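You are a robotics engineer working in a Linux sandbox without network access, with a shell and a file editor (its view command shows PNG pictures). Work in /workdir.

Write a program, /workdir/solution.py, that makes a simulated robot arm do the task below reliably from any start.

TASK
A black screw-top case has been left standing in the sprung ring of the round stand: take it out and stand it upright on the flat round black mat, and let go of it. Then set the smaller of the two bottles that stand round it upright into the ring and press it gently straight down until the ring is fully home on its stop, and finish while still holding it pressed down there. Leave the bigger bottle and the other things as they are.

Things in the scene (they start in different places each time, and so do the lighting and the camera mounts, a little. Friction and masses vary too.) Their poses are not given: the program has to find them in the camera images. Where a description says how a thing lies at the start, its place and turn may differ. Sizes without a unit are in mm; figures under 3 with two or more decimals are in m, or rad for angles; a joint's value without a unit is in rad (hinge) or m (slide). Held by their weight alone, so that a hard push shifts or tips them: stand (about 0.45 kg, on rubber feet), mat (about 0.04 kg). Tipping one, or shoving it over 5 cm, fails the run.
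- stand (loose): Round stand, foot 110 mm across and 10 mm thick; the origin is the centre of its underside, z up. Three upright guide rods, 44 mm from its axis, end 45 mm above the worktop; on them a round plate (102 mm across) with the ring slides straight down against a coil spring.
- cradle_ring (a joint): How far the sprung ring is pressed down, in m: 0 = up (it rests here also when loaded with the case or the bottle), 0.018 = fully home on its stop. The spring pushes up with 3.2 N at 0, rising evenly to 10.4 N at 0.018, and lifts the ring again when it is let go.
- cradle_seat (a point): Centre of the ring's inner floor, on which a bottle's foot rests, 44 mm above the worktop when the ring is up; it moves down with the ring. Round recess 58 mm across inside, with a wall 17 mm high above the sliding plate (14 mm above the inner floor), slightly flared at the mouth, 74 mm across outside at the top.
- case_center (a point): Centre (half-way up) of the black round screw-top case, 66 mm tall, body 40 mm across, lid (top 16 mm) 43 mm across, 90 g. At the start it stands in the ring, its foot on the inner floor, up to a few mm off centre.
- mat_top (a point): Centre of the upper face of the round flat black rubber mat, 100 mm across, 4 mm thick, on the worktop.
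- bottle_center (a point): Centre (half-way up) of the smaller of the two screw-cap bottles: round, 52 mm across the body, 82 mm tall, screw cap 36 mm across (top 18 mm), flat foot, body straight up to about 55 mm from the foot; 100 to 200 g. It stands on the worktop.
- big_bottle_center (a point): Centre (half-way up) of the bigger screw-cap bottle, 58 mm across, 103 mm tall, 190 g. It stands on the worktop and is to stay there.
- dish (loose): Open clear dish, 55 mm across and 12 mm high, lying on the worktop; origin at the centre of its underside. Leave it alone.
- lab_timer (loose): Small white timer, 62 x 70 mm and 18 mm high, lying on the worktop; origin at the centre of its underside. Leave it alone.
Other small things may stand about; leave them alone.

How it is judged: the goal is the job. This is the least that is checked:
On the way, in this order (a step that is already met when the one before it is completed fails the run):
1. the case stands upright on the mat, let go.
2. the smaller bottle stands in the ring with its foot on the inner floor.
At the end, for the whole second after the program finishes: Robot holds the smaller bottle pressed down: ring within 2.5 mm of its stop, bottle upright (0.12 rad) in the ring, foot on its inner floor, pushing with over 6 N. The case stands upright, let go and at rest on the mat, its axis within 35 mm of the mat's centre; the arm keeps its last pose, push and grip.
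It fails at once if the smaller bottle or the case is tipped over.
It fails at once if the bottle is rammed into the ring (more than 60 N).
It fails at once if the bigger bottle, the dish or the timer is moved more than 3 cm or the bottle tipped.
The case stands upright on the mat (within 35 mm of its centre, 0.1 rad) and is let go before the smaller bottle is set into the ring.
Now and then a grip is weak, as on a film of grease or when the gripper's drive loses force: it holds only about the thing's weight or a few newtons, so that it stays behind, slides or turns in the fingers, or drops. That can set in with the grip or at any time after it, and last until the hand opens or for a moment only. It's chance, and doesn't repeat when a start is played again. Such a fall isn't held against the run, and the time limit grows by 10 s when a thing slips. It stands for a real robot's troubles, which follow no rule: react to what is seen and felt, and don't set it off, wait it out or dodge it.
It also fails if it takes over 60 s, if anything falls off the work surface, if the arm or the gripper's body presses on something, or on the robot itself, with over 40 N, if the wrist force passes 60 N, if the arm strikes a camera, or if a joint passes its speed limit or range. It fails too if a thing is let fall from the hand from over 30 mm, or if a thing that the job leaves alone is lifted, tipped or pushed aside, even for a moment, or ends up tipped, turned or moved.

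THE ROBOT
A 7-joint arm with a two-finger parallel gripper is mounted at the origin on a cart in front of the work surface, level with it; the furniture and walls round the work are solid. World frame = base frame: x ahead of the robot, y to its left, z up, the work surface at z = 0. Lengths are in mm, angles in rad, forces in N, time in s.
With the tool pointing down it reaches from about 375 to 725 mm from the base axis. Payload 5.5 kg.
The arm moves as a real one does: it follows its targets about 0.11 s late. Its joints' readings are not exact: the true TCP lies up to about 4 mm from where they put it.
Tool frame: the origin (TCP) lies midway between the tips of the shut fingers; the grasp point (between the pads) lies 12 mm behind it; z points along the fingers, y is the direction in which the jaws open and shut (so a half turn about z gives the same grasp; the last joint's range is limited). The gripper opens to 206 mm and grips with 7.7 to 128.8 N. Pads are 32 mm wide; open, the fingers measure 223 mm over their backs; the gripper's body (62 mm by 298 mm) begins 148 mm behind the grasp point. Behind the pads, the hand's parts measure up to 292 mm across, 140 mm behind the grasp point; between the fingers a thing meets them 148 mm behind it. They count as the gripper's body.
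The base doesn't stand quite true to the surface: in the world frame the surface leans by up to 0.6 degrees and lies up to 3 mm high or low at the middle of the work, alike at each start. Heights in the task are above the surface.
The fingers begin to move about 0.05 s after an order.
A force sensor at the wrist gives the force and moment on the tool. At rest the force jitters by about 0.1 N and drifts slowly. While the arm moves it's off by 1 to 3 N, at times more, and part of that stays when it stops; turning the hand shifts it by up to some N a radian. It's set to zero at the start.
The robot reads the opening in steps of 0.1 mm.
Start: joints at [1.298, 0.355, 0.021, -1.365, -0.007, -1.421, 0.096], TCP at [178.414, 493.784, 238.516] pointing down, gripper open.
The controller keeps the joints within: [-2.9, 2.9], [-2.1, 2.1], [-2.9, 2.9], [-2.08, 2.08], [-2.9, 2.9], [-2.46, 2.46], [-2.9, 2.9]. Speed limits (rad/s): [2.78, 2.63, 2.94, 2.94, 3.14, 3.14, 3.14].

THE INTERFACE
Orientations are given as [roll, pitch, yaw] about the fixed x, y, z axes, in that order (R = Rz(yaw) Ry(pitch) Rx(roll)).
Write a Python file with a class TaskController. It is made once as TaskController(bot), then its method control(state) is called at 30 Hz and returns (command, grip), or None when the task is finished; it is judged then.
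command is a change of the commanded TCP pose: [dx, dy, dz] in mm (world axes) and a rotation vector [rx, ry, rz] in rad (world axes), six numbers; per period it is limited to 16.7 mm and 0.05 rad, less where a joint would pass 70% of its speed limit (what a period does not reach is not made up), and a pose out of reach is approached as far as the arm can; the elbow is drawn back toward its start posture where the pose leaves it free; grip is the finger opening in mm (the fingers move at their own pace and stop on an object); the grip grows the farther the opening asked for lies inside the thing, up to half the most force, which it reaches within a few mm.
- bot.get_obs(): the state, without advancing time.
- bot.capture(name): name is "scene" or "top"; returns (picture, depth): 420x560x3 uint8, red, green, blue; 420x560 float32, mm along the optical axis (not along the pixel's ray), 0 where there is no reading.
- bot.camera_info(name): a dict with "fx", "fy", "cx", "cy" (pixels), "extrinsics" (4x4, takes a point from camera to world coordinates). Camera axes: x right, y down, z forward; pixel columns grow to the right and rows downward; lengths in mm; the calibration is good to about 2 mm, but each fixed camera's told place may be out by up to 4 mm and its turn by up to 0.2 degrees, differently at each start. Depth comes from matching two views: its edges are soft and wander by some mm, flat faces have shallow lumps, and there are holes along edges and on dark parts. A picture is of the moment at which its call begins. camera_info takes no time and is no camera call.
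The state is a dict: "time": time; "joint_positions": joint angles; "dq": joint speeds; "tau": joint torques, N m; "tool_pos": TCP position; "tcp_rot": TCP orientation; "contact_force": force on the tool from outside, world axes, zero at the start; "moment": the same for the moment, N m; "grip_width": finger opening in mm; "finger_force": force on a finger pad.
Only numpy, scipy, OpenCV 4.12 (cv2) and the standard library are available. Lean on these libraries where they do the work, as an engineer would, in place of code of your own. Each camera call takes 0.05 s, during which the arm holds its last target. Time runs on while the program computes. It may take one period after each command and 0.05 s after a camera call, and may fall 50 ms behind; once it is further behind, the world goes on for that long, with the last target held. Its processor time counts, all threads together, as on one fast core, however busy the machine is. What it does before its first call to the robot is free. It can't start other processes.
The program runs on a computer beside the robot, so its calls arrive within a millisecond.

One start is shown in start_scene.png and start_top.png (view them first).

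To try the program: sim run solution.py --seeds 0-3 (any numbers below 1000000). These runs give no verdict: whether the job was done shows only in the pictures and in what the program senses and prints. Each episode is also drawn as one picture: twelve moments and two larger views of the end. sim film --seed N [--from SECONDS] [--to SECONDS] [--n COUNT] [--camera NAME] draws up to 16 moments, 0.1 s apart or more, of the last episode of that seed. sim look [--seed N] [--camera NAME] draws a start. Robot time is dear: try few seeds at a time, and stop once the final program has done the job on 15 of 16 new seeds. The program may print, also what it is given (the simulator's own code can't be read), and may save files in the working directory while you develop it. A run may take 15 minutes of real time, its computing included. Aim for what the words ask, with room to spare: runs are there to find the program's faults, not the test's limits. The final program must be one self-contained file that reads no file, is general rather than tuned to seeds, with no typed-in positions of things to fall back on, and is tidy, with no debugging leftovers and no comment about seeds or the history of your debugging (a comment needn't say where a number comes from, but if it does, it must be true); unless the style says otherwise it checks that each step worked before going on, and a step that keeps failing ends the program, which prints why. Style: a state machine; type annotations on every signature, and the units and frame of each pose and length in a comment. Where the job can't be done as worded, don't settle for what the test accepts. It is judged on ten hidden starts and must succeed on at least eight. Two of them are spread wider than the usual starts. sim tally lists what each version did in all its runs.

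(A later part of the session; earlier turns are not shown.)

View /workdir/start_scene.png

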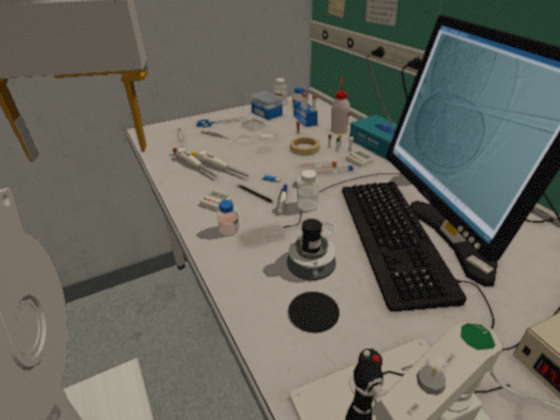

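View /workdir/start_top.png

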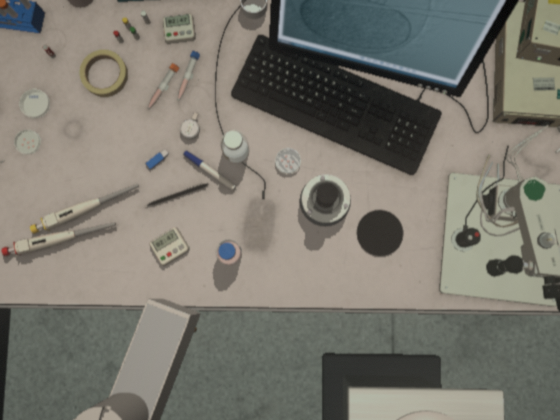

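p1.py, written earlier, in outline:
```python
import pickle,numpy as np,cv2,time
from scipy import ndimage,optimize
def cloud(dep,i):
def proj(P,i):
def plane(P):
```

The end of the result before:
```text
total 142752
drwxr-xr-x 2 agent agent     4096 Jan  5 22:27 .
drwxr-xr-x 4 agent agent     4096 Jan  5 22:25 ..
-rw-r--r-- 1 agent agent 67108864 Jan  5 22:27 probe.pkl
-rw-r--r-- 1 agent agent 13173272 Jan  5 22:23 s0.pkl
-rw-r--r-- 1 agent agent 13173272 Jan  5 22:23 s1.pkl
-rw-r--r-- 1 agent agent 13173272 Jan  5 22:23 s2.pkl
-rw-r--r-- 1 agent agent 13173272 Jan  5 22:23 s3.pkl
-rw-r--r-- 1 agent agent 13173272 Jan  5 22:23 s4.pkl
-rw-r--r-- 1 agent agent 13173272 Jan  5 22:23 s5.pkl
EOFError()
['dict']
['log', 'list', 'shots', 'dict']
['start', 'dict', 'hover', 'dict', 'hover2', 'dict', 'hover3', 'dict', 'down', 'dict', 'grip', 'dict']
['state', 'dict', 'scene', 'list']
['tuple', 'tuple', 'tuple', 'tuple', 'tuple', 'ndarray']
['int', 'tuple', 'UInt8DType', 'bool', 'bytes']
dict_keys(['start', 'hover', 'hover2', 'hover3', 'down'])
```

```bash
cd /workdir; rm data/probe.pkl; cat > p2.py <<'E'
from p1 import *
from scipy.spatial.transform import Rotation as R
d=pickle.load(open('data/probe2.pkl','rb'));i=pickle.load(open('data/s0.pkl','rb'))['scene_info']
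rows=[]
for n in('hover','hover2','hover3','down'):
    s=d['shots'][n];st=s['state'];M=R.from_euler('xyz',st['tcp_rot']).as_matrix()
    P=np.vstack([cloud(f[1],i)[f[1]>0] for f in s['scene']]);Q=(P-st['tool_pos'])@M
    Q=Q[(abs(Q[:,0])<59)&(abs(Q[:,1])<169)&(Q[:,2]<19)&(Q[:,2]>-299)]
    a=np.zeros((480,510,3),np.uint8);b=np.zeros((480,180,3),np.uint8)
    a[((Q[:,2]+300)*1.5).astype(int),((Q[:,1]+170)*1.5).astype(int)]=255;b[((Q[:,2]+300)*1.5).astype(int),((Q[:,0]+60)*1.5).astype(int)]=255
    a[::30,:,1]=150;b[::30,:,1]=150;a[:,15::30,1]=150;b[:,::30,1]=150;a[:,255,2]=255;b[:,90,2]=255
    dep=s['scene'][0][1];dm=cv2.applyColorMap(np.clip((dep-600)*.6,0,255).astype('u1'),cv2.COLORMAP_TURBO);dm[dep==0]=0
    c=[cv2.resize(x[20:260,180:420],None,fx=2,fy=2,interpolation=0) for x in(s['scene'][0][0][...,::-1],dm)]
    rows.append(np.hstack([a,b]+c))
cv2.imwrite('pics/f.png',np.vstack(rows))
np.set_printoptions(precision=2)
L=d['log']
for tag,sl in(('down',slice(10,40,1)),('grip',slice(0,None,3)),('lift',slice(0,None,3)),('low',slice(-28,None,2)),('downb',slice(12,30)),('overb',slice(0,None,4))):
    for t,p,g,st in [l for l in L if l[0]==tag][sl]:print(t,round(st['time'],2),p,st['tool_pos']-p,st['contact_force'],st['moment'],g,round(st['grip_width'],1),round(st['finger_force'],1))
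E
python3 p2.py
```

View /workdir/pics/f.png

```text
down 13.72 [513. 246.  70.] [0.41 0.4  0.41] [-0.02 -0.03 -0.1 ] [0.   0.01 0.  ] 60 64.8 0.0
down 13.75 [513. 246.  70.] [0.41 0.43 0.38] [-0.04 -0.03  0.06] [ 0. -0. -0.] 58 62.8 0.0
down 13.78 [513. 246.  70.] [0.4  0.46 0.36] [0.06 0.   0.15] [0.01 0.   0.01] 56 60.8 0.0
down 13.82 [513. 246.  70.] [0.39 0.5  0.34] [ 0.09 -0.15 -0.02] [0.01 0.   0.  ] 54 58.7 0.0
down 13.85 [513. 246.  70.] [0.38 0.54 0.34] [ 0.02 -0.02 -0.01] [0.01 0.   0.01] 52 56.8 0.0
down 13.88 [513. 246.  70.] [0.39 0.58 0.34] [ 0.05 -0.11 -0.18] [ 0.01  0.   -0.  ] 50 54.8 0.0
down 13.92 [513. 246.  70.] [0.4  0.59 0.35] [-0.08 -0.04  0.03] [0.01 0.   0.  ] 48 52.8 0.0
down 13.95 [513. 246.  70.] [0.42 0.6  0.36] [-0.12  0.03  0.06] [0.01 0.   0.  ] 46 50.8 0.0
down 13.98 [513. 246.  70.] [0.44 0.61 0.37] [-0.   -0.03  0.18] [0.01 0.   0.  ] 44 48.8 0.0
down 14.02 [513. 246.  70.] [0.47 0.61 0.38] [ 0.   -0.02  0.16] [0.01 0.01 0.  ] 42 46.8 0.0
down 14.05 [513. 246.  70.] [0.49 0.62 0.4 ] [-0.09  0.11  0.08] [ 0.01  0.   -0.  ] 40 44.8 0.0
down 14.08 [513. 246.  70.] [0.52 0.61 0.41] [ 0.54 -0.22  0.43] [-0.08 -0.15 -0.  ] 38 42.8 0.4
down 14.12 [513. 246.  70.] [0.55 0.6  0.42] [ 0.22 -0.15  0.34] [-0.01 -0.04  0.  ] 36 41.4 64.8
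down 14.15 [513. 246.  70.] [0.56 0.6  0.42] [ 0.03  0.18 -0.73] [0.   0.01 0.  ] 34 41.3 68.1
down 14.18 [513. 246.  70.] [0.55 0.61 0.4 ] [ 0.1  -0.05 -0.39] [-0.02 -0.02 -0.  ] 32 41.2 68.2
down 14.22 [513. 246.  70.] [0.56 0.61 0.39] [ 0.09 -0.1   0.15] [-0.02 -0.03 -0.  ] 32 41.2 68.2
down 14.25 [513. 246.  70.] [0.56 0.61 0.39] [-0.13 -0.02  0.23] [-0.    0.04 -0.01] 32 41.2 68.1
down 14.28 [513. 246.  70.] [0.57 0.63 0.39] [-0.2  -0.06  0.06] [-0.03  0.06 -0.  ] 32 41.2 68.1
down 14.32 [513. 246.  70.] [0.58 0.64 0.4 ] [-0.27 -0.08  0.09] [-0.04  0.07 -0.  ] 32 41.2 68.1
down 14.35 [513. 246.  70.] [0.6  0.64 0.4 ] [-0.14 -0.18 -0.12] [-0.03  0.06 -0.01] 32 41.2 68.1
down 14.38 [513. 246.  70.] [0.6  0.65 0.4 ] [-0.16 -0.18 -0.27] [-0.04  0.05 -0.  ] 32 41.2 68.1
down 14.42 [513. 246.  70.] [0.61 0.65 0.39] [-0.1   0.03  0.01] [-0.02  0.05 -0.01] 32 41.2 68.1
down 14.45 [513. 246.  70.] [0.62 0.66 0.39] [-0.22 -0.14 -0.11] [-0.03  0.05  0.  ] 32 41.2 68.1
down 14.48 [513. 246.  70.] [0.65 0.67 0.39] [-0.16 -0.08 -0.17] [-0.03  0.05 -0.  ] 32 41.2 68.1
down 14.52 [513. 246.  70.] [0.64 0.68 0.39] [-0.18 -0.03 -0.2 ] [-0.02  0.05 -0.  ] 32 41.2 68.1
down 14.55 [513. 246.  70.] [0.66 0.69 0.4 ] [-0.12 -0.08 -0.24] [-0.02  0.05  0.  ] 32 41.2 68.1
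down 14.58 [513. 246.  70.] [0.67 0.7  0.4 ] [-0.02  0.01 -0.41] [-0.02  0.04 -0.  ] 32 41.2 68.1
down 14.62 [513. 246.  70.] [0.68 0.7  0.39] [-0.07 -0.14 -0.32] [-0.02  0.03 -0.01] 32 41.2 68.1
down 14.65 [513. 246.  70.] [0.71 0.7  0.4 ] [-0.12 -0.15 -0.39] [-0.02  0.03 -0.  ] 32 41.2 68.1
down 14.68 [513. 246.  70.] [0.71 0.72 0.4 ] [-0.12 -0.03 -0.45] [-0.02  0.04 -0.  ] 32 41.2 68.1
grip 15.07 [513.   246.    70.13] [0.63 0.64 0.27] [ 0.04  0.18 -0.29] [ 0.02 -0.04  0.  ] 32 41.2 68.2
grip 15.17 [513.   246.    72.01] [ 0.15  0.34 -1.54] [-0.08  0.23 -0.93] [ 0.   -0.02 -0.  ] 32 41.2 68.2
grip 15.27 [513.   246.    75.87] [-0.71 -0.01 -4.64] [ 0.12  0.   -1.2 ] [0.02 0.   0.  ] 32 41.2 68.2
grip 15.37 [513.   246.    81.12] [-1.38 -0.56 -7.87] [ 0.36 -0.44 -1.95] [ 0.01  0.   -0.01] 32 41.2 68.2
grip 15.47 [513.   246.    86.96] [-1.22 -0.39 -8.55] [ 0.03 -0.02 -1.63] [ 0.   -0.   -0.01] 32 41.2 68.2
grip 15.57 [513.  246.   92.5] [-0.33  0.15 -6.61] [ 0.56 -0.49 -0.91] [ 0.01 -0.01 -0.01] 32 41.2 68.2
grip 15.67 [513.  246.   96.9] [ 0.5   0.58 -3.94] [ 1.27  0.01 -0.87] [ 0.01 -0.01  0.  ] 32 41.2 68.2
grip 15.77 [513.   246.    99.49] [ 0.81  0.72 -1.56] [ 0.55 -0.01 -0.35] [ 0.01 -0.01 -0.  ] 32 41.2 68.2
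grip 15.87 [513. 246. 100.] [0.74 0.7  0.38] [ 0.28  0.3  -0.65] [ 0.01 -0.   -0.  ] 32 41.2 68.2
grip 15.97 [513. 246. 100.] [0.44 0.52 0.72] [ 0.05  0.19 -1.2 ] [ 0.    0.02 -0.  ] 32 41.2 68.2
grip 16.07 [513. 246. 100.] [0.29 0.44 0.76] [ 0.23 -0.03 -1.06] [ 0.01  0.   -0.  ] 32 41.2 68.2
grip 16.17 [513. 246. 100.] [0.17 0.37 0.8 ] [ 0.1   0.06 -0.97] [0.01 0.   0.  ] 32 41.2 68.2
lift 16.62 [513.28 246.19 100.  ] [0.18 0.32 1.13] [ 0.18  0.09 -0.93] [ 0.02  0.01 -0.  ] 32 41.2 68.2
lift 16.72 [517.42 249.08 100.  ] [-3.67 -2.4   1.54] [-0.48  0.24 -1.06] [-0.03  0.06 -0.  ] 32 41.2 68.2
lift 16.82 [526.15 255.17 100.  ] [-9.24 -6.68  2.51] [-0.88 -0.84 -0.16] [-0.13  0.15  0.  ] 32 41.2 68.2
lift 16.92 [538.67 263.9  100.  ] [-13.59  -8.29   2.69] [-0.86 -0.9  -1.72] [-0.08  0.12  0.  ] 32 41.2 68.2
lift 17.02 [553.84 274.48 100.  ] [-16.36  -8.2    2.52] [-0.84 -0.5  -0.16] [-0.01  0.08 -0.  ] 32 41.2 68.2
lift 17.12 [570.26 285.92 100.  ] [-17.73  -8.15   2.34] [-0.21  0.72  0.7 ] [-0.01  0.05 -0.  ] 32 41.2 68.2
lift 17.22 [586.43 297.2  100.  ] [-17.22  -7.78   2.28] [ 0.29 -0.42 -1.75] [-0.01  0.01 -0.  ] 32 41.2 68.2
lift 17.32 [600.86 307.26 100.  ] [-15.06  -6.29   2.2 ] [-0.12  0.38 -0.81] [ 0.03 -0.03  0.  ] 32 41.2 68.2
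lift 17.42 [612.23 315.19 100.  ] [-11.61  -3.65   2.02] [ 0.21  0.56 -2.34] [ 0.05 -0.07 -0.  ] 32 41.2 68.2
lift 17.52 [619.5  320.26 100.  ] [-7.12 -0.2   1.78] [ 1.43  1.86 -2.42] [ 0.07 -0.1  -0.  ] 32 41.2 68.2
lift 17.62 [622. 322. 100.] [-2.02  3.7   1.46] [ 1.52  1.72 -1.2 ] [ 0.1  -0.11  0.01] 32 41.2 68.2
lift 17.72 [622. 322. 100.] [0.63 4.95 0.99] [ 0.44  1.26 -0.89] [ 0.11 -0.12 -0.01] 32 41.2 68.2
lift 17.82 [622. 322. 100.] [0.31 2.99 0.47] [ 0.26 -0.15 -0.58] [ 0.01 -0.   -0.01] 32 41.2 68.2
lift 17.92 [622. 322. 100.] [-0.24  1.05 -0.48] [ 0.3   0.34 -1.11] [-0.01  0.01  0.  ] 32 41.2 68.2
lift 18.02 [622. 322. 100.] [-0.46  0.27 -0.96] [-0.12  0.07 -1.04] [ 0.    0.   -0.01] 32 41.2 68.2
low 21.15 [622.  322.   31.8] [0.04 0.56 1.25] [ 0.31  0.28 -0.62] [ 0.02  0.01 -0.  ] 32 41.2 68.2
low 21.22 [622.  322.   31.2] [0.06 0.54 1.26] [ 0.57 -0.17 -0.46] [ 0.01  0.   -0.01] 32 41.2 68.2
low 21.28 [622.  322.   30.6] [0.08 0.5  1.26] [ 0.16  0.46 -0.54] [ 0.02  0.   -0.01] 32 41.2 68.2
low 21.35 [622. 322.  30.] [0.09 0.46 1.25] [ 0.12  0.05 -0.53] [ 0.02  0.   -0.01] 32 41.2 68.2
low 21.42 [622.  322.   29.4] [0.12 0.41 1.25] [ 0.15  0.37 -0.46] [0.01 0.   0.  ] 32 41.2 68.2
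low 21.48 [622.  322.   28.8] [0.14 0.37 1.25] [ 0.05  0.08 -0.71] [0.02 0.   0.  ] 32 41.2 68.2
low 21.55 [622.  322.   28.2] [0.16 0.34 1.26] [-1.16  0.59  4.92] [ 0.02  0.22 -0.01] 32 41.2 68.0
low 21.62 [622.  322.   28.2] [0.2  0.34 1.18] [-3.28  0.32 18.21] [ 0.02  0.99 -0.01] 32 41.2 67.8
low 21.68 [622.  322.   28.2] [0.21 0.39 1.18] [-3.41 -0.52 17.08] [-0.19  1.04 -0.01] 32 41.2 67.8
low 21.75 [622.  322.   28.2] [0.22 0.39 1.19] [-3.55 -0.47 16.4 ] [-0.2   1.07 -0.02] 32 41.2 67.8
low 21.82 [622.  322.   28.2] [0.22 0.4  1.19] [-3.46 -0.73 16.4 ] [-0.23  1.07 -0.01] 32 41.2 67.8
low 21.88 [622.  322.   28.2] [0.21 0.41 1.19] [-3.53 -0.76 16.53] [-0.23  1.07 -0.01] 32 41.2 67.8
low 21.95 [622.  322.   28.2] [0.21 0.4  1.19] [-3.56 -0.8  16.37] [-0.23  1.07 -0.01] 32 41.2 67.8
low 22.02 [622.  322.   28.2] [0.22 0.39 1.19] [-3.44 -0.77 16.36] [-0.22  1.07 -0.01] 32 41.2 67.8
downb 31.38 [418.  52.  34.] [-0.79 -0.02  0.02] [0.29 0.13 0.15] [ 0.02 -0.01 -0.  ] 61 65.8 0.0
downb 31.42 [418.  52.  34.] [-0.83  0.03  0.  ] [ 0.35 -0.02  0.2 ] [ 0.02 -0.01  0.  ] 59 63.8 0.0
downb 31.45 [418.  52.  34.] [-0.87  0.06 -0.02] [0.26 0.06 0.35] [ 0.02 -0.   -0.  ] 57 61.8 0.0
downb 31.48 [418.  52.  34.] [-0.91  0.09 -0.04] [0.2  0.12 0.29] [ 0.02 -0.01  0.  ] 55 59.8 0.0
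downb 31.52 [418.  52.  34.] [-0.95  0.11 -0.05] [0.17 0.04 0.26] [ 0.01  0.01 -0.01] 53 57.8 0.0
downb 31.55 [418.  52.  34.] [-0.9   0.13 -0.04] [0.28 0.06 0.31] [ 0.02 -0.    0.  ] 51 55.7 0.0
downb 31.58 [418.  52.  34.] [-0.81  0.17 -0.01] [-0.63  0.37  0.19] [0.1  0.17 0.01] 49 53.8 0.3
downb 31.62 [418.  52.  34.] [-0.64  0.23  0.05] [-0.3   0.14 -0.07] [ 0.04  0.06 -0.  ] 47 51.8 0.0
downb 31.65 [418.  52.  34.] [-0.44  0.27  0.12] [ 0.34  0.21 -1.48] [ 0.04 -0.01  0.  ] 45 50.1 47.4
downb 31.68 [418.  52.  34.] [-0.26  0.31  0.18] [ 0.47  0.21 -1.43] [ 0.02 -0.03 -0.01] 43 49.9 64.3
downb 31.72 [418.  52.  34.] [-0.1   0.34  0.23] [ 0.25  0.25 -1.6 ] [ 0.02 -0.02 -0.01] 41 49.9 64.3
downb 31.75 [418.  52.  34.] [0.02 0.36 0.27] [ 0.19  0.28 -1.41] [ 0.02 -0.01  0.  ] 41 49.9 64.3
downb 31.78 [418.  52.  34.] [0.1  0.36 0.29] [ 0.38  0.18 -1.48] [ 0.01 -0.01 -0.  ] 41 49.9 64.3
downb 31.82 [418.  52.  34.] [0.15 0.37 0.31] [ 0.44  0.1  -1.45] [ 0.02 -0.01 -0.  ] 41 49.9 64.3
downb 31.85 [418.  52.  34.] [0.2  0.37 0.32] [ 0.2   0.3  -1.38] [ 0.02 -0.01 -0.  ] 41 49.9 64.3
downb 31.88 [418.  52.  34.] [0.22 0.38 0.33] [ 0.23  0.1  -1.52] [ 0.02 -0.01 -0.  ] 41 49.9 64.3
downb 31.92 [418.  52.  34.] [0.23 0.38 0.34] [ 0.18  0.1  -1.51] [ 0.02 -0.    0.  ] 41 49.9 64.3
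downb 31.95 [418.  52.  34.] [0.25 0.38 0.34] [ 0.08  0.13 -1.44] [ 0.02 -0.01 -0.  ] 41 49.9 64.3
overb 36.93 [511.6 245.7 104.7] [-0.03  0.79  0.51] [ 0.24  0.18 -1.72] [ 0. -0.  0.] 41 49.9 64.3
overb 37.07 [511.6 245.7 103.5] [-0.01  0.79  1.73] [ 0.31  0.02 -1.51] [ 0.01 -0.   -0.  ] 41 49.9 64.3
overb 37.2 [511.6 245.7 102.3] [-0.1   0.75  2.87] [ 0.48 -0.2  -1.43] [ 0.03 -0.02 -0.01] 41 49.9 64.3
overb 37.33 [511.6 245.7 101.1] [-0.12  0.75  3.02] [ 0.56  0.21 -1.01] [ 0.02 -0.03 -0.  ] 41 49.9 64.3
overb 37.47 [511.6 245.7  99.9] [-0.34  0.64  2.04] [-0.02 -0.1  -1.95] [ 0.01 -0.   -0.01] 41 49.9 64.3
overb 37.6 [511.6 245.7  98.7] [-0.29  0.68  1.44] [ 0.06  0.02 -1.88] [ 0.01 -0.01 -0.  ] 41 49.9 64.3
overb 37.73 [511.6 245.7  97.5] [-0.12  0.8   1.33] [ 0.29 -0.06 -1.31] [0.02 0.   0.  ] 41 49.9 64.3
overb 37.87 [511.6 245.7  96.3] [-0.07  0.85  1.3 ] [-0.16 -0.07 -1.17] [ 0.01 -0.01 -0.  ] 41 49.9 64.3
overb 38.0 [511.6 245.7  95.1] [-0.06  0.86  1.26] [ 0.34  0.23 -1.51] [0.02 0.   0.  ] 41 49.9 64.3
overb 38.13 [511.6 245.7  93.9] [-0.03  0.89  1.23] [-0.16 -0.03 -1.39] [0.01 0.   0.  ] 41 49.9 64.3
overb 38.27 [511.6 245.7  92.7] [-0.02  0.91  1.22] [ 0.21  0.08 -1.62] [ 0.01 -0.01 -0.01] 41 49.9 64.3
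overb 38.4 [511.6 245.7  91.5] [-0.01  0.93  1.21] [ 0.18 -0.28 -1.18] [ 0.02 -0.   -0.01] 41 49.9 64.3
overb 38.53 [511.6 245.7  90.3] [-0.    0.95  1.2 ] [ 0.23  0.03 -1.14] [ 0.01 -0.01 -0.  ] 41 49.9 64.3
overb 38.67 [511.6 245.7  89.1] [0.01 0.97 1.2 ] [ 0.13  0.15 -1.8 ] [ 0.01 -0.    0.  ] 41 49.9 64.3
overb 38.8 [511.6 245.7  87.9] [0.02 0.98 1.18] [ 0.53  0.09 -1.43] [ 0.   -0.01 -0.01] 41 49.9 64.3
overb 38.93 [511.6 245.7  86.7] [0.03 1.   1.18] [ 0.34  0.24 -1.52] [ 0.02  0.01 -0.  ] 41 49.9 64.3
overb 39.07 [511.6 245.7  85.5] [0.26 0.4  1.25] [ 0.15  0.31 -1.4 ] [ 0.01  0.   -0.  ] 41 49.9 64.3
overb 39.2 [511.6 245.7  84.3] [ 0.41 -0.03  1.29] [-0.17  0.36 -1.7 ] [ 0.02 -0.   -0.  ] 41 49.9 64.3
overb 39.33 [511.6 245.7  83.1] [ 0.47 -0.13  1.3 ] [-0.03  0.44 -1.19] [ 0.02  0.01 -0.01] 41 49.9 64.3
overb 39.47 [511.6 245.7  81.9] [ 0.53 -0.12  1.33] [-1.12  1.92 -0.88] [ 0.55  0.3  -0.  ] 41 49.9 64.3
overb 39.6 [511.6 245.7  80.7] [ 0.54 -0.1   1.33] [-1.07  2.62 -0.64] [ 0.77  0.42 -0.01] 41 49.9 64.3
overb 39.73 [511.6 245.7  79.5] [ 0.53 -0.09  1.31] [-1.34  2.71 -0.27] [0.87 0.5  0.  ] 41 49.9 64.3
overb 39.87 [511.6 245.7  78.3] [ 0.72 -0.58  1.35] [-0.98  2.24 -0.56] [ 0.77  0.41 -0.  ] 41 49.9 64.3
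overb 40.0 [511.6 245.7  77.1] [ 0.78 -0.75  1.36] [-1.08  2.75 -0.72] [ 0.77  0.42 -0.01] 41 49.9 64.3
overb 40.13 [511.6 245.7  75.9] [ 0.74 -0.42  1.4 ] [0.11 0.23 0.93] [-0.06 -0.01 -0.  ] 41 49.9 64.3
overb 40.27 [511.6 245.7  74.7] [ 0.69 -0.35  1.49] [ 0.26 -0.4   1.76] [-0.23 -0.14 -0.01] 41 49.9 64.3
overb 40.4 [511.6 245.7  73.5] [ 0.58 -0.2   1.45] [ 0.7  -0.72  2.17] [-0.29 -0.21 -0.01] 41 49.9 64.3
overb 40.53 [511.6 245.7  72.3] [0.4  0.05 1.38] [ 1.11 -1.    2.89] [-0.34 -0.23 -0.  ] 41 49.9 64.3
overb 40.67 [511.6 245.7  71.1] [0.3  0.24 1.35] [ 0.98 -1.31  2.91] [-0.4  -0.24 -0.01] 41 49.9 64.3
overb 40.8 [511.6 245.7  69.9] [0.22 0.4  1.33] [ 0.74 -1.39  3.61] [-0.45 -0.25 -0.  ] 41 49.9 64.3
overb 40.93 [511.6 245.7  68.7] [0.2  0.41 1.33] [ 0.35 -0.3   4.07] [-0.19 -0.1   0.  ] 41 49.9 64.3
overb 41.07 [511.6 245.7  67.5] [0.19 0.4  1.34] [ 0.27 -0.62  4.66] [-0.2  -0.09  0.01] 41 49.9 64.3
overb 41.2 [511.6 245.7  66.3] [0.18 0.41 1.33] [ 0.11 -0.32  5.1 ] [-0.16 -0.03 -0.  ] 41 49.9 64.3
overb 41.33 [511.6 245.7  65.1] [0.18 0.38 1.33] [ 0.01 -0.02  5.56] [-0.09  0.07 -0.01] 41 49.9 64.4
overb 41.47 [511.6 245.7  63.9] [0.18 0.38 1.35] [-0.14 -0.01  5.66] [-0.02  0.17 -0.01] 41 49.9 64.4
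overb 41.6 [511.6 245.7  62.7] [0.17 0.4  1.37] [-0.02 -0.4   6.36] [-0.16  0.07  0.  ] 41 49.9 64.4
overb 41.73 [511.6 245.7  61.5] [0.18 0.4  1.41] [-0.3  -0.42  6.87] [-0.19  0.12  0.  ] 41 49.9 64.4
overb 41.87 [511.6 245.7  60.3] [0.17 0.41 1.42] [-0.6  -0.5   7.65] [-0.2   0.15 -0.  ] 41 49.9 64.4
overb 42.0 [511.6 245.7  59.1] [0.17 0.41 1.44] [-0.27 -0.57  7.72] [-0.21  0.2   0.  ] 41 49.9 64.4
overb 42.13 [511.6 245.7  58.2] [0.25 0.42 1.36] [-3.66 -0.14 28.15] [-0.02  1.21 -0.01] 41 49.9 64.6
overb 42.27 [511.6 245.7  58.2] [0.29 0.46 1.35] [-4.82 -0.19 29.1 ] [-0.1   1.58 -0.02] 41 49.9 64.6
overb 42.4 [511.6 245.7  58.2] [0.29 0.46 1.36] [-5.04 -0.15 28.56] [-0.09  1.63 -0.01] 41 49.9 64.6
overb 42.53 [511.6 245.7  58.2] [0.29 0.44 1.37] [-5.09 -0.1  28.21] [-0.06  1.63 -0.02] 41 49.9 64.6
overb 42.67 [511.6 245.7  58.2] [0.29 0.44 1.37] [-5.05 -0.09 27.98] [-0.03  1.64 -0.02] 41 49.9 64.6
overb 42.8 [511.6 245.7  58.2] [0.28 0.44 1.37] [-5.02  0.01 27.6 ] [-0.    1.64 -0.02] 41 49.9 64.6
overb 42.93 [511.6 245.7  58.2] [0.28 0.46 1.37] [-4.67 -0.31 27.61] [-0.15  1.49 -0.01] 41 49.9 64.6
overb 43.07 [511.6 245.7  58.2] [0.28 0.45 1.37] [-4.47 -0.3  27.57] [-0.13  1.43 -0.01] 41 49.9 64.6
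```

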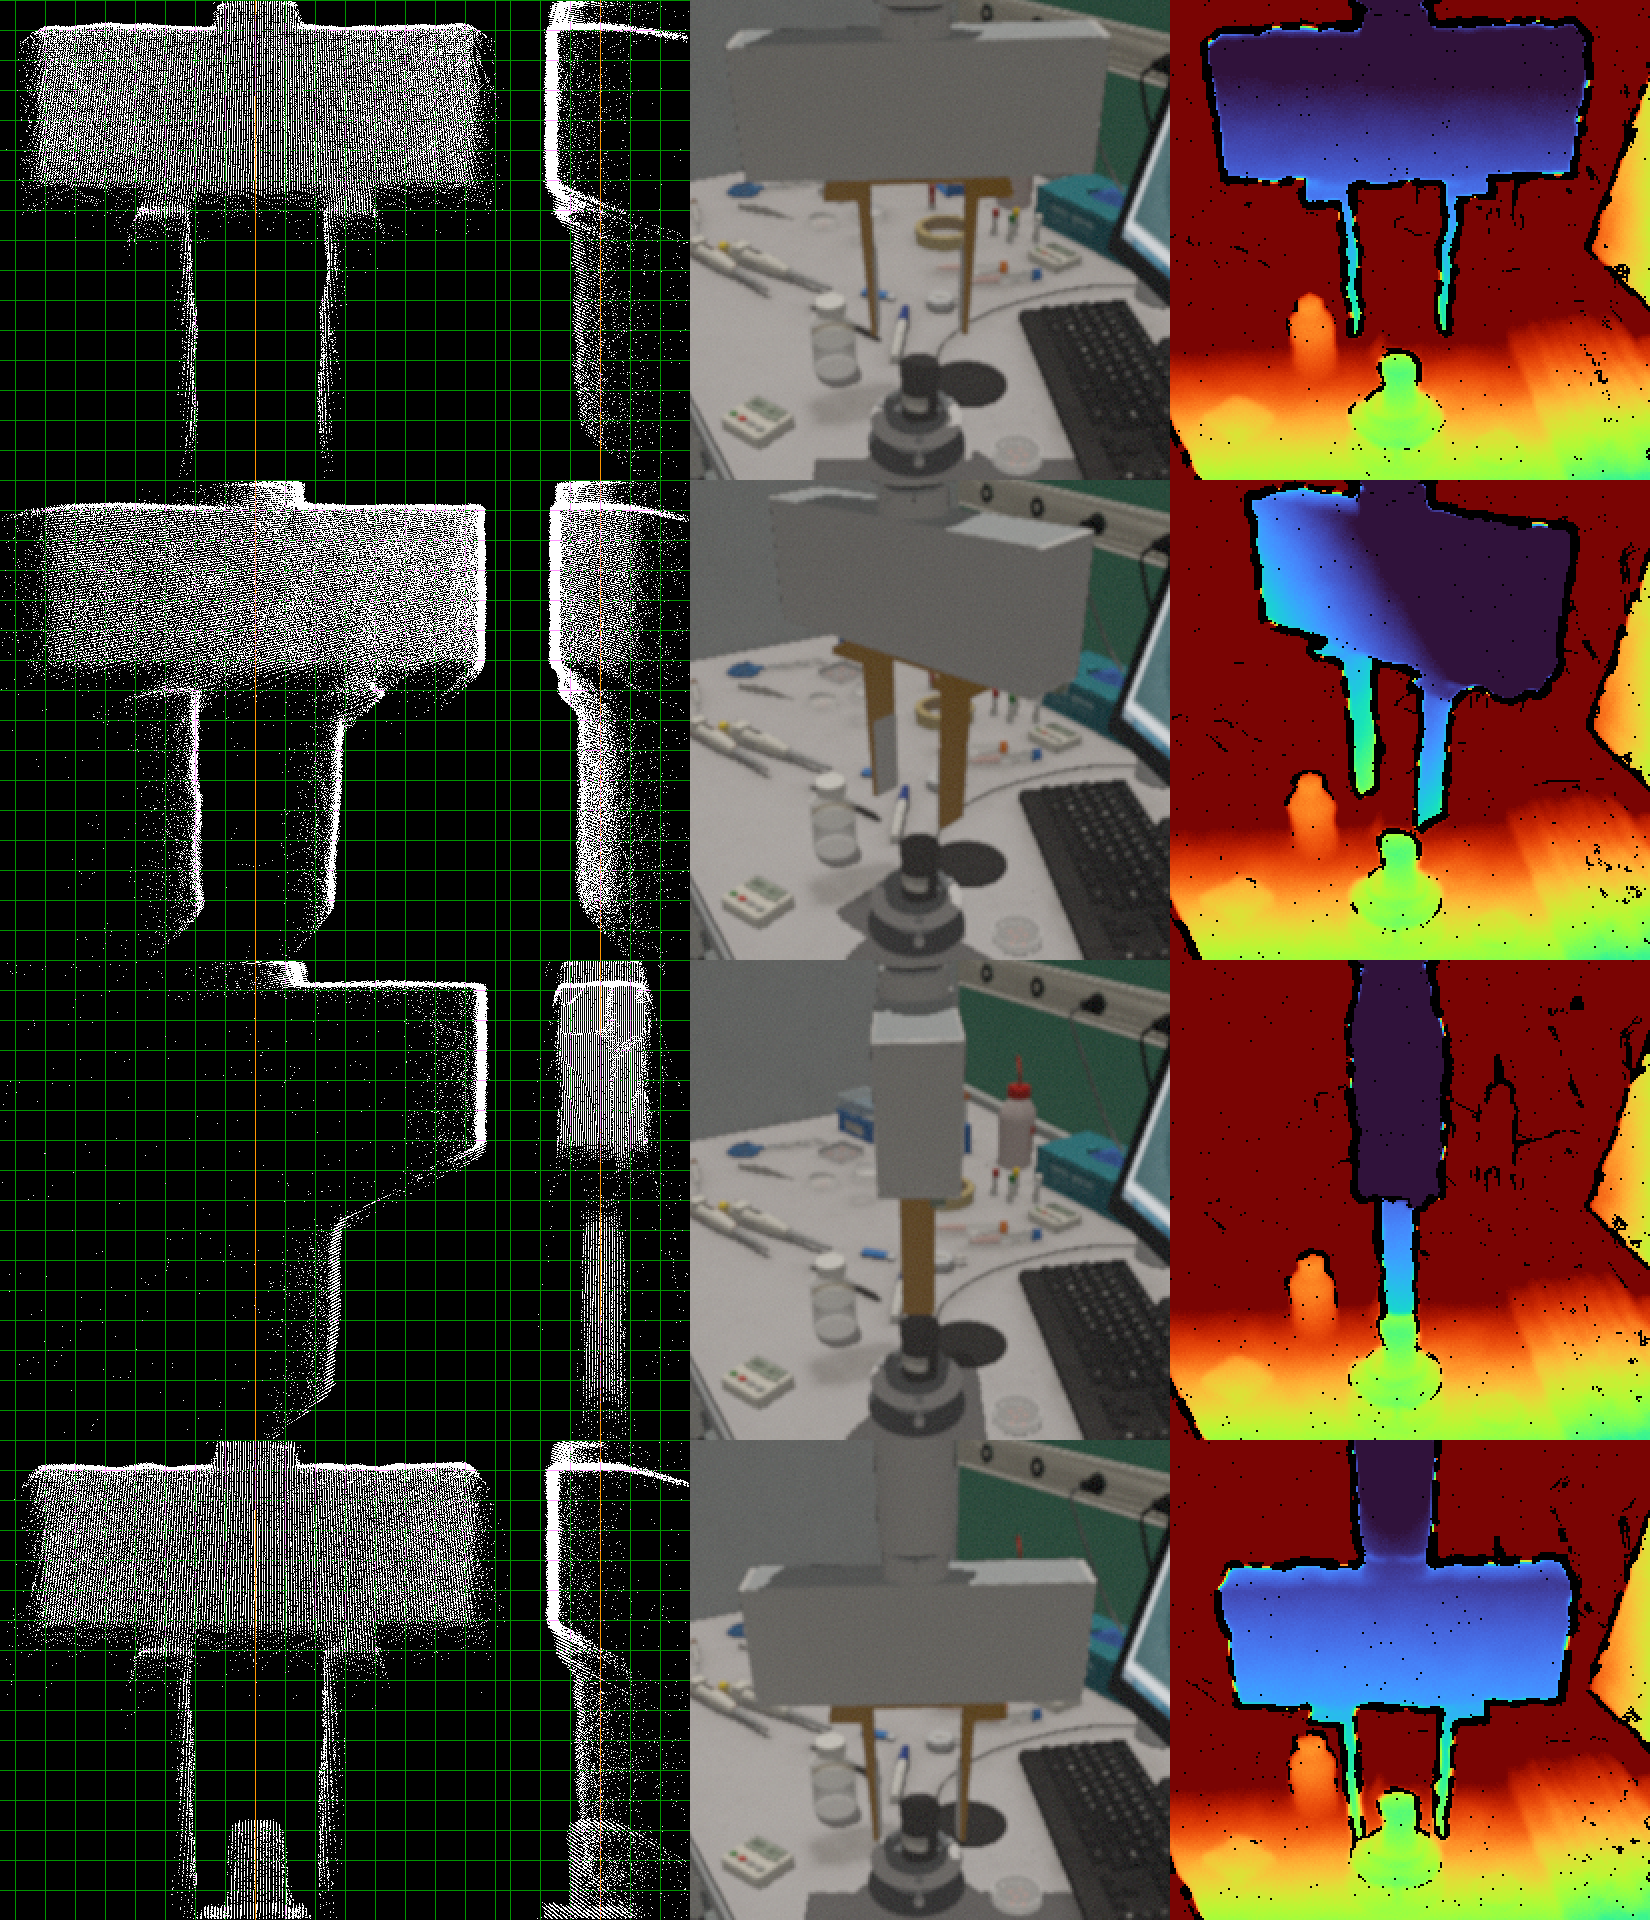

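```bash
cd /workdir; cat > part1.py <<'E'
"""Move the black case from the sprung ring to the mat, then press the small bottle home in the ring.

Units throughout: mm, rad, N, s.  Frames:
  robot  the base frame as the joint readings give it; all commands are in this frame.
  bench  x and y of the base frame as a camera gives them, z the height above the worktop.
         It lies some mm off the robot frame; the shift is measured by looking at the hand.
  tool   origin at the TCP, z along the fingers, y along the travel of the jaws.
"""
from __future__ import annotations

from dataclasses import dataclass
from enum import Enum, auto
from typing import Any, Callable, Generator

import cv2
import numpy as np
from scipy import ndimage, optimize
from scipy.spatial import cKDTree
from scipy.spatial.transform import Rotation

Array = np.ndarray
RATE = 30.0                     # Hz, control rate
UP = np.array([0.0, 0.0, 1.0])  # unit vector, robot and bench frames

# Stand and mat: mm, heights in the bench frame, radii about the thing's own axis.
SEAT_HEIGHT = 44.0
RIM_HEIGHT = 58.0
RING_RADIUS = 29.0
RING_TRAVEL = 18.0
STAND_RADIUS = 55.0
MAT_RADIUS = 50.0
MAT_HEIGHT = 4.0
SPRING_PRELOAD = 3.2            # N, with the ring up
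SPRING_FULL = 10.4              # N, with the ring home

# Hand: mm, tool frame, distances measured back from the TCP.
PAD_HALF_WIDTH = 16.0
FINGER_THICKNESS = 10.0
BODY_HALF_WIDTH = 31.0
BODY_HALF_LENGTH = 149.0
BODY_START = 152.0

# Height map: mm, bench frame; it covers the arm's reach.
MAP_CELL = 2.0
MAP_ORIGIN = np.array([0.0, -850.0])
MAP_SHAPE = (425, 850)          # cells along x and y
REACH = (340.0, 780.0)          # mm from the base axis within which things are looked for


@dataclass(frozen=True)
class Shape:
    """A solid of revolution; mm, measured from the centre of its foot."""
    name: str
    outline: tuple[tuple[float, float], ...]  # (radius, height) corners of the visible surface
    grasp_height: float = 0.0                 # of the fingertips

    @property
    def radius(self) -> float:
        return max(r for r, _ in self.outline)

    @property
    def height(self) -> float:
        return max(h for _, h in self.outline)

    def distance(self, points: Array, axis: Array) -> Array:
        """Distance (mm) from the surface of points given relative to the foot, for a unit axis."""
        along = points @ axis
        flat = np.c_[np.linalg.norm(points - np.outer(along, axis), axis=1), along]
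        corners = np.array(self.outline)
        edges = np.diff(corners, axis=0)
        rel = flat[:, None] - corners[:-1]
        share = np.clip((rel * edges).sum(2) / (edges ** 2).sum(1), 0.0, 1.0)
        return np.linalg.norm(rel - share[..., None] * edges, axis=2).min(1)


CASE = Shape("case", ((0, 66), (21.5, 66), (21.5, 50), (20, 50), (20, 0)), grasp_height=27.0)
BOTTLE = Shape("small bottle", ((0, 82), (18, 82), (18, 64), (23, 61), (26, 55), (26, 0)), grasp_height=27.0)
STAND = Shape("stand", ((0, 44), (29, 44), (29, 52), (33, 58), (37, 58), (33, 50), (33, 41), (51, 41),
                        (51, 36), (20, 36), (20, 10), (55, 10), (55, 0)))


@dataclass(frozen=True)
class Sighting:
    """A shape as found by the scene camera."""
    foot: Array  # mm, bench frame
    axis: Array  # unit vector from foot to top, bench frame

    @property
    def tilt(self) -> float:
        """Angle (rad) between the axis and the vertical."""
        return float(np.arccos(np.clip(self.axis[2], -1.0, 1.0)))


def at_height(point: Array, z: float) -> Array:
    """The point (mm) with its height replaced, in the same frame."""
    return np.array([point[0], point[1], z])


def apart(a: Array, b: Array) -> float:
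    """Horizontal distance (mm) between two points of one frame."""
    return float(np.linalg.norm(a[:2] - b[:2]))


def pointing_down(yaw: float) -> Rotation:
    """Tool orientation in the robot frame with the fingers down, for a yaw in rad."""
    return Rotation.from_euler("xyz", [np.pi, 0.0, yaw])


# ---------------------------------------------------------------- perception

class Camera:
    """A fixed colour and depth camera that keeps its last view, in the bench frame."""

    def __init__(self, bot: Any, name: str) -> None:
        self.bot, self.name = bot, name
        info = bot.camera_info(name)
        self.focal = np.array([info["fx"], info["fy"]])    # pixels
        self.centre = np.array([info["cx"], info["cy"]])   # pixels
        self.turn = np.array(info["extrinsics"])[:3, :3]   # camera axes to base axes
        self.place = np.array(info["extrinsics"])[:3, 3]   # mm, base frame as told
        self.worktop: Array | None = None                  # z = a x + b y + c; mm, base frame as told
        self.picture = np.empty(0)
        self.points = np.empty((0, 3))                     # mm, bench frame

    def look(self, frames: int) -> None:
        """Average some frames, and drop the depth readings that are smeared across edges."""
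        pictures, depths = zip(*(self.bot.capture(self.name) for _ in range(frames)))
        self.picture = np.mean(pictures, axis=0, dtype=np.float32)
        count = np.count_nonzero(depths, axis=0)
        depth = np.where(count > 0, np.sum(depths, axis=0) / np.maximum(count, 1), np.nan)
        rows, cols = np.nonzero(np.hypot(*np.gradient(depth)) < 5.0 * depth / self.focal[0])
        rays = np.c_[(np.c_[cols, rows] - self.centre) / self.focal, np.ones(len(rows))]
        points = (rays * depth[rows, cols, None]) @ self.turn.T + self.place
        if self.worktop is None:
            self.worktop = self._fit_worktop(points)
        points[:, 2] -= points[:, :2] @ self.worktop[:2] + self.worktop[2]
        self.points = points[points[:, 2] > -20.0]

    @staticmethod
    def _fit_worktop(points: Array) -> Array:
        """Plane through those of the points (mm, base frame as told) that lie on the worktop."""
        out = np.hypot(points[:, 0], points[:, 1])
        low = points[(np.abs(points[:, 2]) < 18.0) & (out > REACH[0]) & (out < REACH[1])][::3]
        design = np.c_[low[:, :2], np.ones(len(low))]
        plane = np.array([0.0, 0.0, np.median(low[:, 2])])
        for band in (8.0, 5.0, 4.0, 3.0, 3.0):  # mm
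            near = np.abs(design @ plane - low[:, 2]) < band
            plane = np.linalg.lstsq(design[near], low[near, 2], rcond=None)[0]
        return plane

    def colours(self, grid: Array) -> Array:
        """Colours seen at a 2-D grid of points (mm, bench frame)."""
        told = grid + (grid[..., :2] @ self.worktop[:2] + self.worktop[2])[..., None] * UP
        local = (told - self.place) @ self.turn
        pixels = local[..., :2] / local[..., 2:] * self.focal + self.centre
        return cv2.remap(self.picture, pixels.astype(np.float32), None, cv2.INTER_CUBIC,
                         borderMode=cv2.BORDER_REPLICATE)

    def bearing(self, point: Array) -> float:
        """Horizontal direction (rad) from the camera to a point (mm, bench frame)."""
        return float(np.arctan2(point[1] - self.place[1], point[0] - self.place[0]))

    def across(self, point: Array) -> Array:
        """Level unit vector across the line of sight to a point (mm, bench frame)."""
        return np.array([np.sin(self.bearing(point)), -np.cos(self.bearing(point)), 0.0])

    def mirror_shift(self, foot: Array, radii: tuple[float, float], heights: tuple[float, float],
                     search: float) -> float:
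        """Shift (mm, across the line of sight) that puts an upright axis on the picture's line of symmetry.

        The axis rises from foot (mm, bench frame); edges within the radii and heights (mm) of it count.
        """
        step = 0.25  # mm
        inner, outer, reach = (int(length / step) for length in (*radii, search))
        sideways = np.arange(-outer - reach, outer + reach + 1) * step
        grid = foot + np.arange(*heights, 1.5)[:, None, None] * UP + sideways[:, None] * self.across(foot)
        edges = ndimage.gaussian_filter1d(np.log(self.colours(grid).clip(0) + 20.0), 3.0, axis=1, order=1)
        edges = np.sign(edges) * np.sqrt(np.abs(edges))
        band = np.arange(inner, outer)
        scores = [-(edges[:, mid + band] * edges[:, mid - band]).sum()
                  for mid in range(outer, outer + 2 * reach + 1)]
        return (int(np.argmax(scores)) - reach) * step


def fit_shape(points: Array, shape: Shape, guess: Array, lean: Array | None = None) -> Sighting | None:
    """Fit a shape to depth points near a guess of its foot (mm, bench frame); None if it is not there.

    The shape is taken as upright unless lean gives a level direction in which it may tilt.
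    """
    def pose(x: Array) -> tuple[Array, Array]:
        axis = UP if lean is None else np.cos(x[3]) * UP + np.sin(x[3]) * lean
        return x[:3] + (UP - axis) * shape.height / 2, axis

    def misfit(x: Array, cloud: Array) -> Array:
        foot, axis = pose(x)
        return shape.distance(cloud - foot, axis)

    rel = points - guess
    points = points[(np.hypot(rel[:, 0], rel[:, 1]) < shape.radius + 20.0) & (points[:, 2] > 7.0)
                    & (rel[:, 2] > -30.0) & (rel[:, 2] < shape.height + 20.0)]
    points = points[::1 + len(points) // 1000]
    if len(points) < 40:
        return None
    starts = [np.r_[guess + dz * UP, [] if lean is None else [0.0]] for dz in np.arange(-36.0, 18.0, 6.0)]
    x = min(starts, key=lambda start: np.minimum(misfit(start, points), 12.0).mean())
    for band in (15.0, 5.0):  # mm
        near = points[misfit(x, points) < band]
        if len(near) < 40:
            return None
        x = optimize.least_squares(misfit, x, args=(near,), loss="soft_l1", f_scale=1.5, x_scale="jac",
                                   ftol=1e-4, max_nfev=25).x
    return Sighting(*pose(x)) if np.mean(misfit(x, points) < 4.0) > 0.55 else None
E
cat > t1.py <<'E'
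from part1 import *
import pickle,time,p1
class Bot:
    def __init__(s,d):s.d=d;s.k=0
    def camera_info(s,n):return s.d[n+'_info']
    def capture(s,n):s.k+=1;return s.d[n][s.k%len(s.d[n])]
T=[[(513.6,247.9),(420,54.2)],[(514,327.8),(627.9,254.1)],[(522,279.3),(487,530.8)],[(483.4,289.1),(557.8,100.9)],[(558.2,179),(601.8,352.4)],[(451.7,214.2),(411.3,385.8)]]
if __name__=='__main__':
  for k in range(6):
    d=pickle.load(open(f'data/s{k}.pkl','rb'));c=Camera(Bot(d),'scene');t=time.time();c.look(4);print(k,round(time.time()-t,3))
    for sh,g in((STAND,[*T[k][0],0]),(CASE,[*T[k][0],44]),(BOTTLE,[*T[k][1],0])):
        g=np.array(g,float);P=c.points;t=time.time()
        if sh is STAND:P=P[(P[:,2]<62)&(np.hypot(*(P-g)[:,:2].T)>28)]
        if sh is CASE:P=P[P[:,2]>62]
        s=fit_shape(P,sh,g);a=c.across(g);f=np.cross(UP,a);B=np.array([a,f,UP])
        s2=fit_shape(P,sh,g,f)
        m=c.mirror_shift(s.foot,(30,58) if sh is STAND else (12,sh.radius+3),(-30,60) if sh is STAND else (15,sh.height+10),5)
        print(' ',sh.name,B@(s.foot-g),'mirror',m,'lat',round(a@(s.foot-g)+m,1),'| tiltfit',B@(s2.foot-g),round(s2.axis@f,3),round(time.time()-t,3))
  d0=pickle.load(open('data/s0.pkl','rb'));pr=pickle.load(open('data/probe2.pkl','rb'))
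  for n,s in pr['shots'].items():
    if n=='start':continue
    c=Camera(Bot({**d0,**s}),'scene');c.look(3);st=s['state'];p=st['tool_pos'];M=Rotation.from_euler('xyz',st['tcp_rot']).as_matrix()
    Q=(c.points-p)@M;m=(abs(Q[:,0]+31)<15)&(abs(Q[:,1])<110)&(Q[:,2]<-190)&(Q[:,2]>-250)
    print(n,np.median(Q[m,0])+31,c.mirror_shift(p,(10,60),(20,110),14),c.mirror_shift(p,(10,60),(20,60),14))
E
python3 t1.py
```

```text
0 0.037
  stand [-0.6 -3.9  0.6] mirror -1.25 lat -1.9 | tiltfit [-0.9 -2.   2.3] -0.05 0.075
  case [ 1.5 -0.6  0.5] mirror 1.0 lat 2.5 | tiltfit [ 1.5 -1.2  0.4] 0.015 0.022
  small bottle [-2.2 -4.7 -0.8] mirror 0.75 lat -1.4 | tiltfit [-2.1 -5.9 -0.9] 0.03 0.037
1 0.049
  stand [ 5.  -2.2  0.8] mirror 1.0 lat 6.0 | tiltfit [ 5.3 -0.9  1.7] -0.034 0.107
  case [ 6.2 -2.9 -1. ] mirror 1.0 lat 7.2 | tiltfit [ 6.3 -3.6 -1.1] 0.017 0.025
  small bottle [ 8.8  2.2 -0.1] mirror -0.75 lat 8.0 | tiltfit [ 8.9  1.6 -0.1] 0.015 0.047
2 0.03
  stand [-2.   0.3  0.1] mirror -3.0 lat -5.0 | tiltfit [-2.   3.   2.3] -0.065 0.111
  case [-2.3  3.4  0.9] mirror -1.0 lat -3.3 | tiltfit [-2.3  3.1  0.8] 0.006 0.035
  small bottle [-5.6  2.8 -1.8] mirror 0.25 lat -5.3 | tiltfit [-5.4  0.4 -1.4] 0.065 0.046
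3 0.041
  stand [-1.5  2.3  1.2] mirror 0.5 lat -1.0 | tiltfit [-1.9  5.7  4.7] -0.093 0.077
  case [-3.4  1.6 -0.1] mirror -0.5 lat -3.9 | tiltfit [-3.5 -0.3 -0.3] 0.047 0.025
  small bottle [-1.8  3.1 -0.8] mirror 0.0 lat -1.8 | tiltfit [-1.9  1.8 -0.8] 0.032 0.042
4 0.027
  stand [8.9 0.4 0.9] mirror 3.25 lat 12.2 | tiltfit [11.4  0.8  1.5] -0.015 0.079
  case [14.1  0.1 -0.5] mirror -1.25 lat 12.8 | tiltfit [14.1 -2.  -0.7] 0.051 0.027
  small bottle [ 1.1  1.1 -1.7] mirror 0.75 lat 1.8 | tiltfit [ 1.1  0.5 -1.7] 0.013 0.032
5 0.032
  stand [-0.4  0.7  1. ] mirror 3.25 lat 2.9 | tiltfit [3.3 4.3 2.3] -0.029 0.132
  case [-0.9  2.8  0.9] mirror 0.25 lat -0.6 | tiltfit [-0.9  1.4  0.8] 0.032 0.031
  small bottle [ 1.3  4.1 -1.1] mirror 0.25 lat 1.5 | tiltfit [ 1.2  2.5 -1. ] 0.042 0.06
hover -1.3311451105792287 1.75 1.75
hover2 0.7499533677021439 4.5 4.25
hover3 nan 3.0 3.0
down -0.5765188174454501 1.75 2.5
numpy/_core/fromnumeric.py:3860: RuntimeWarning: Mean of empty slice.
  return _methods._mean(a, axis=axis, dtype=dtype,
numpy/_core/_methods.py:144: RuntimeWarning: invalid value encountered in scalar divide
  ret = ret.dtype.type(ret / rcount)
```

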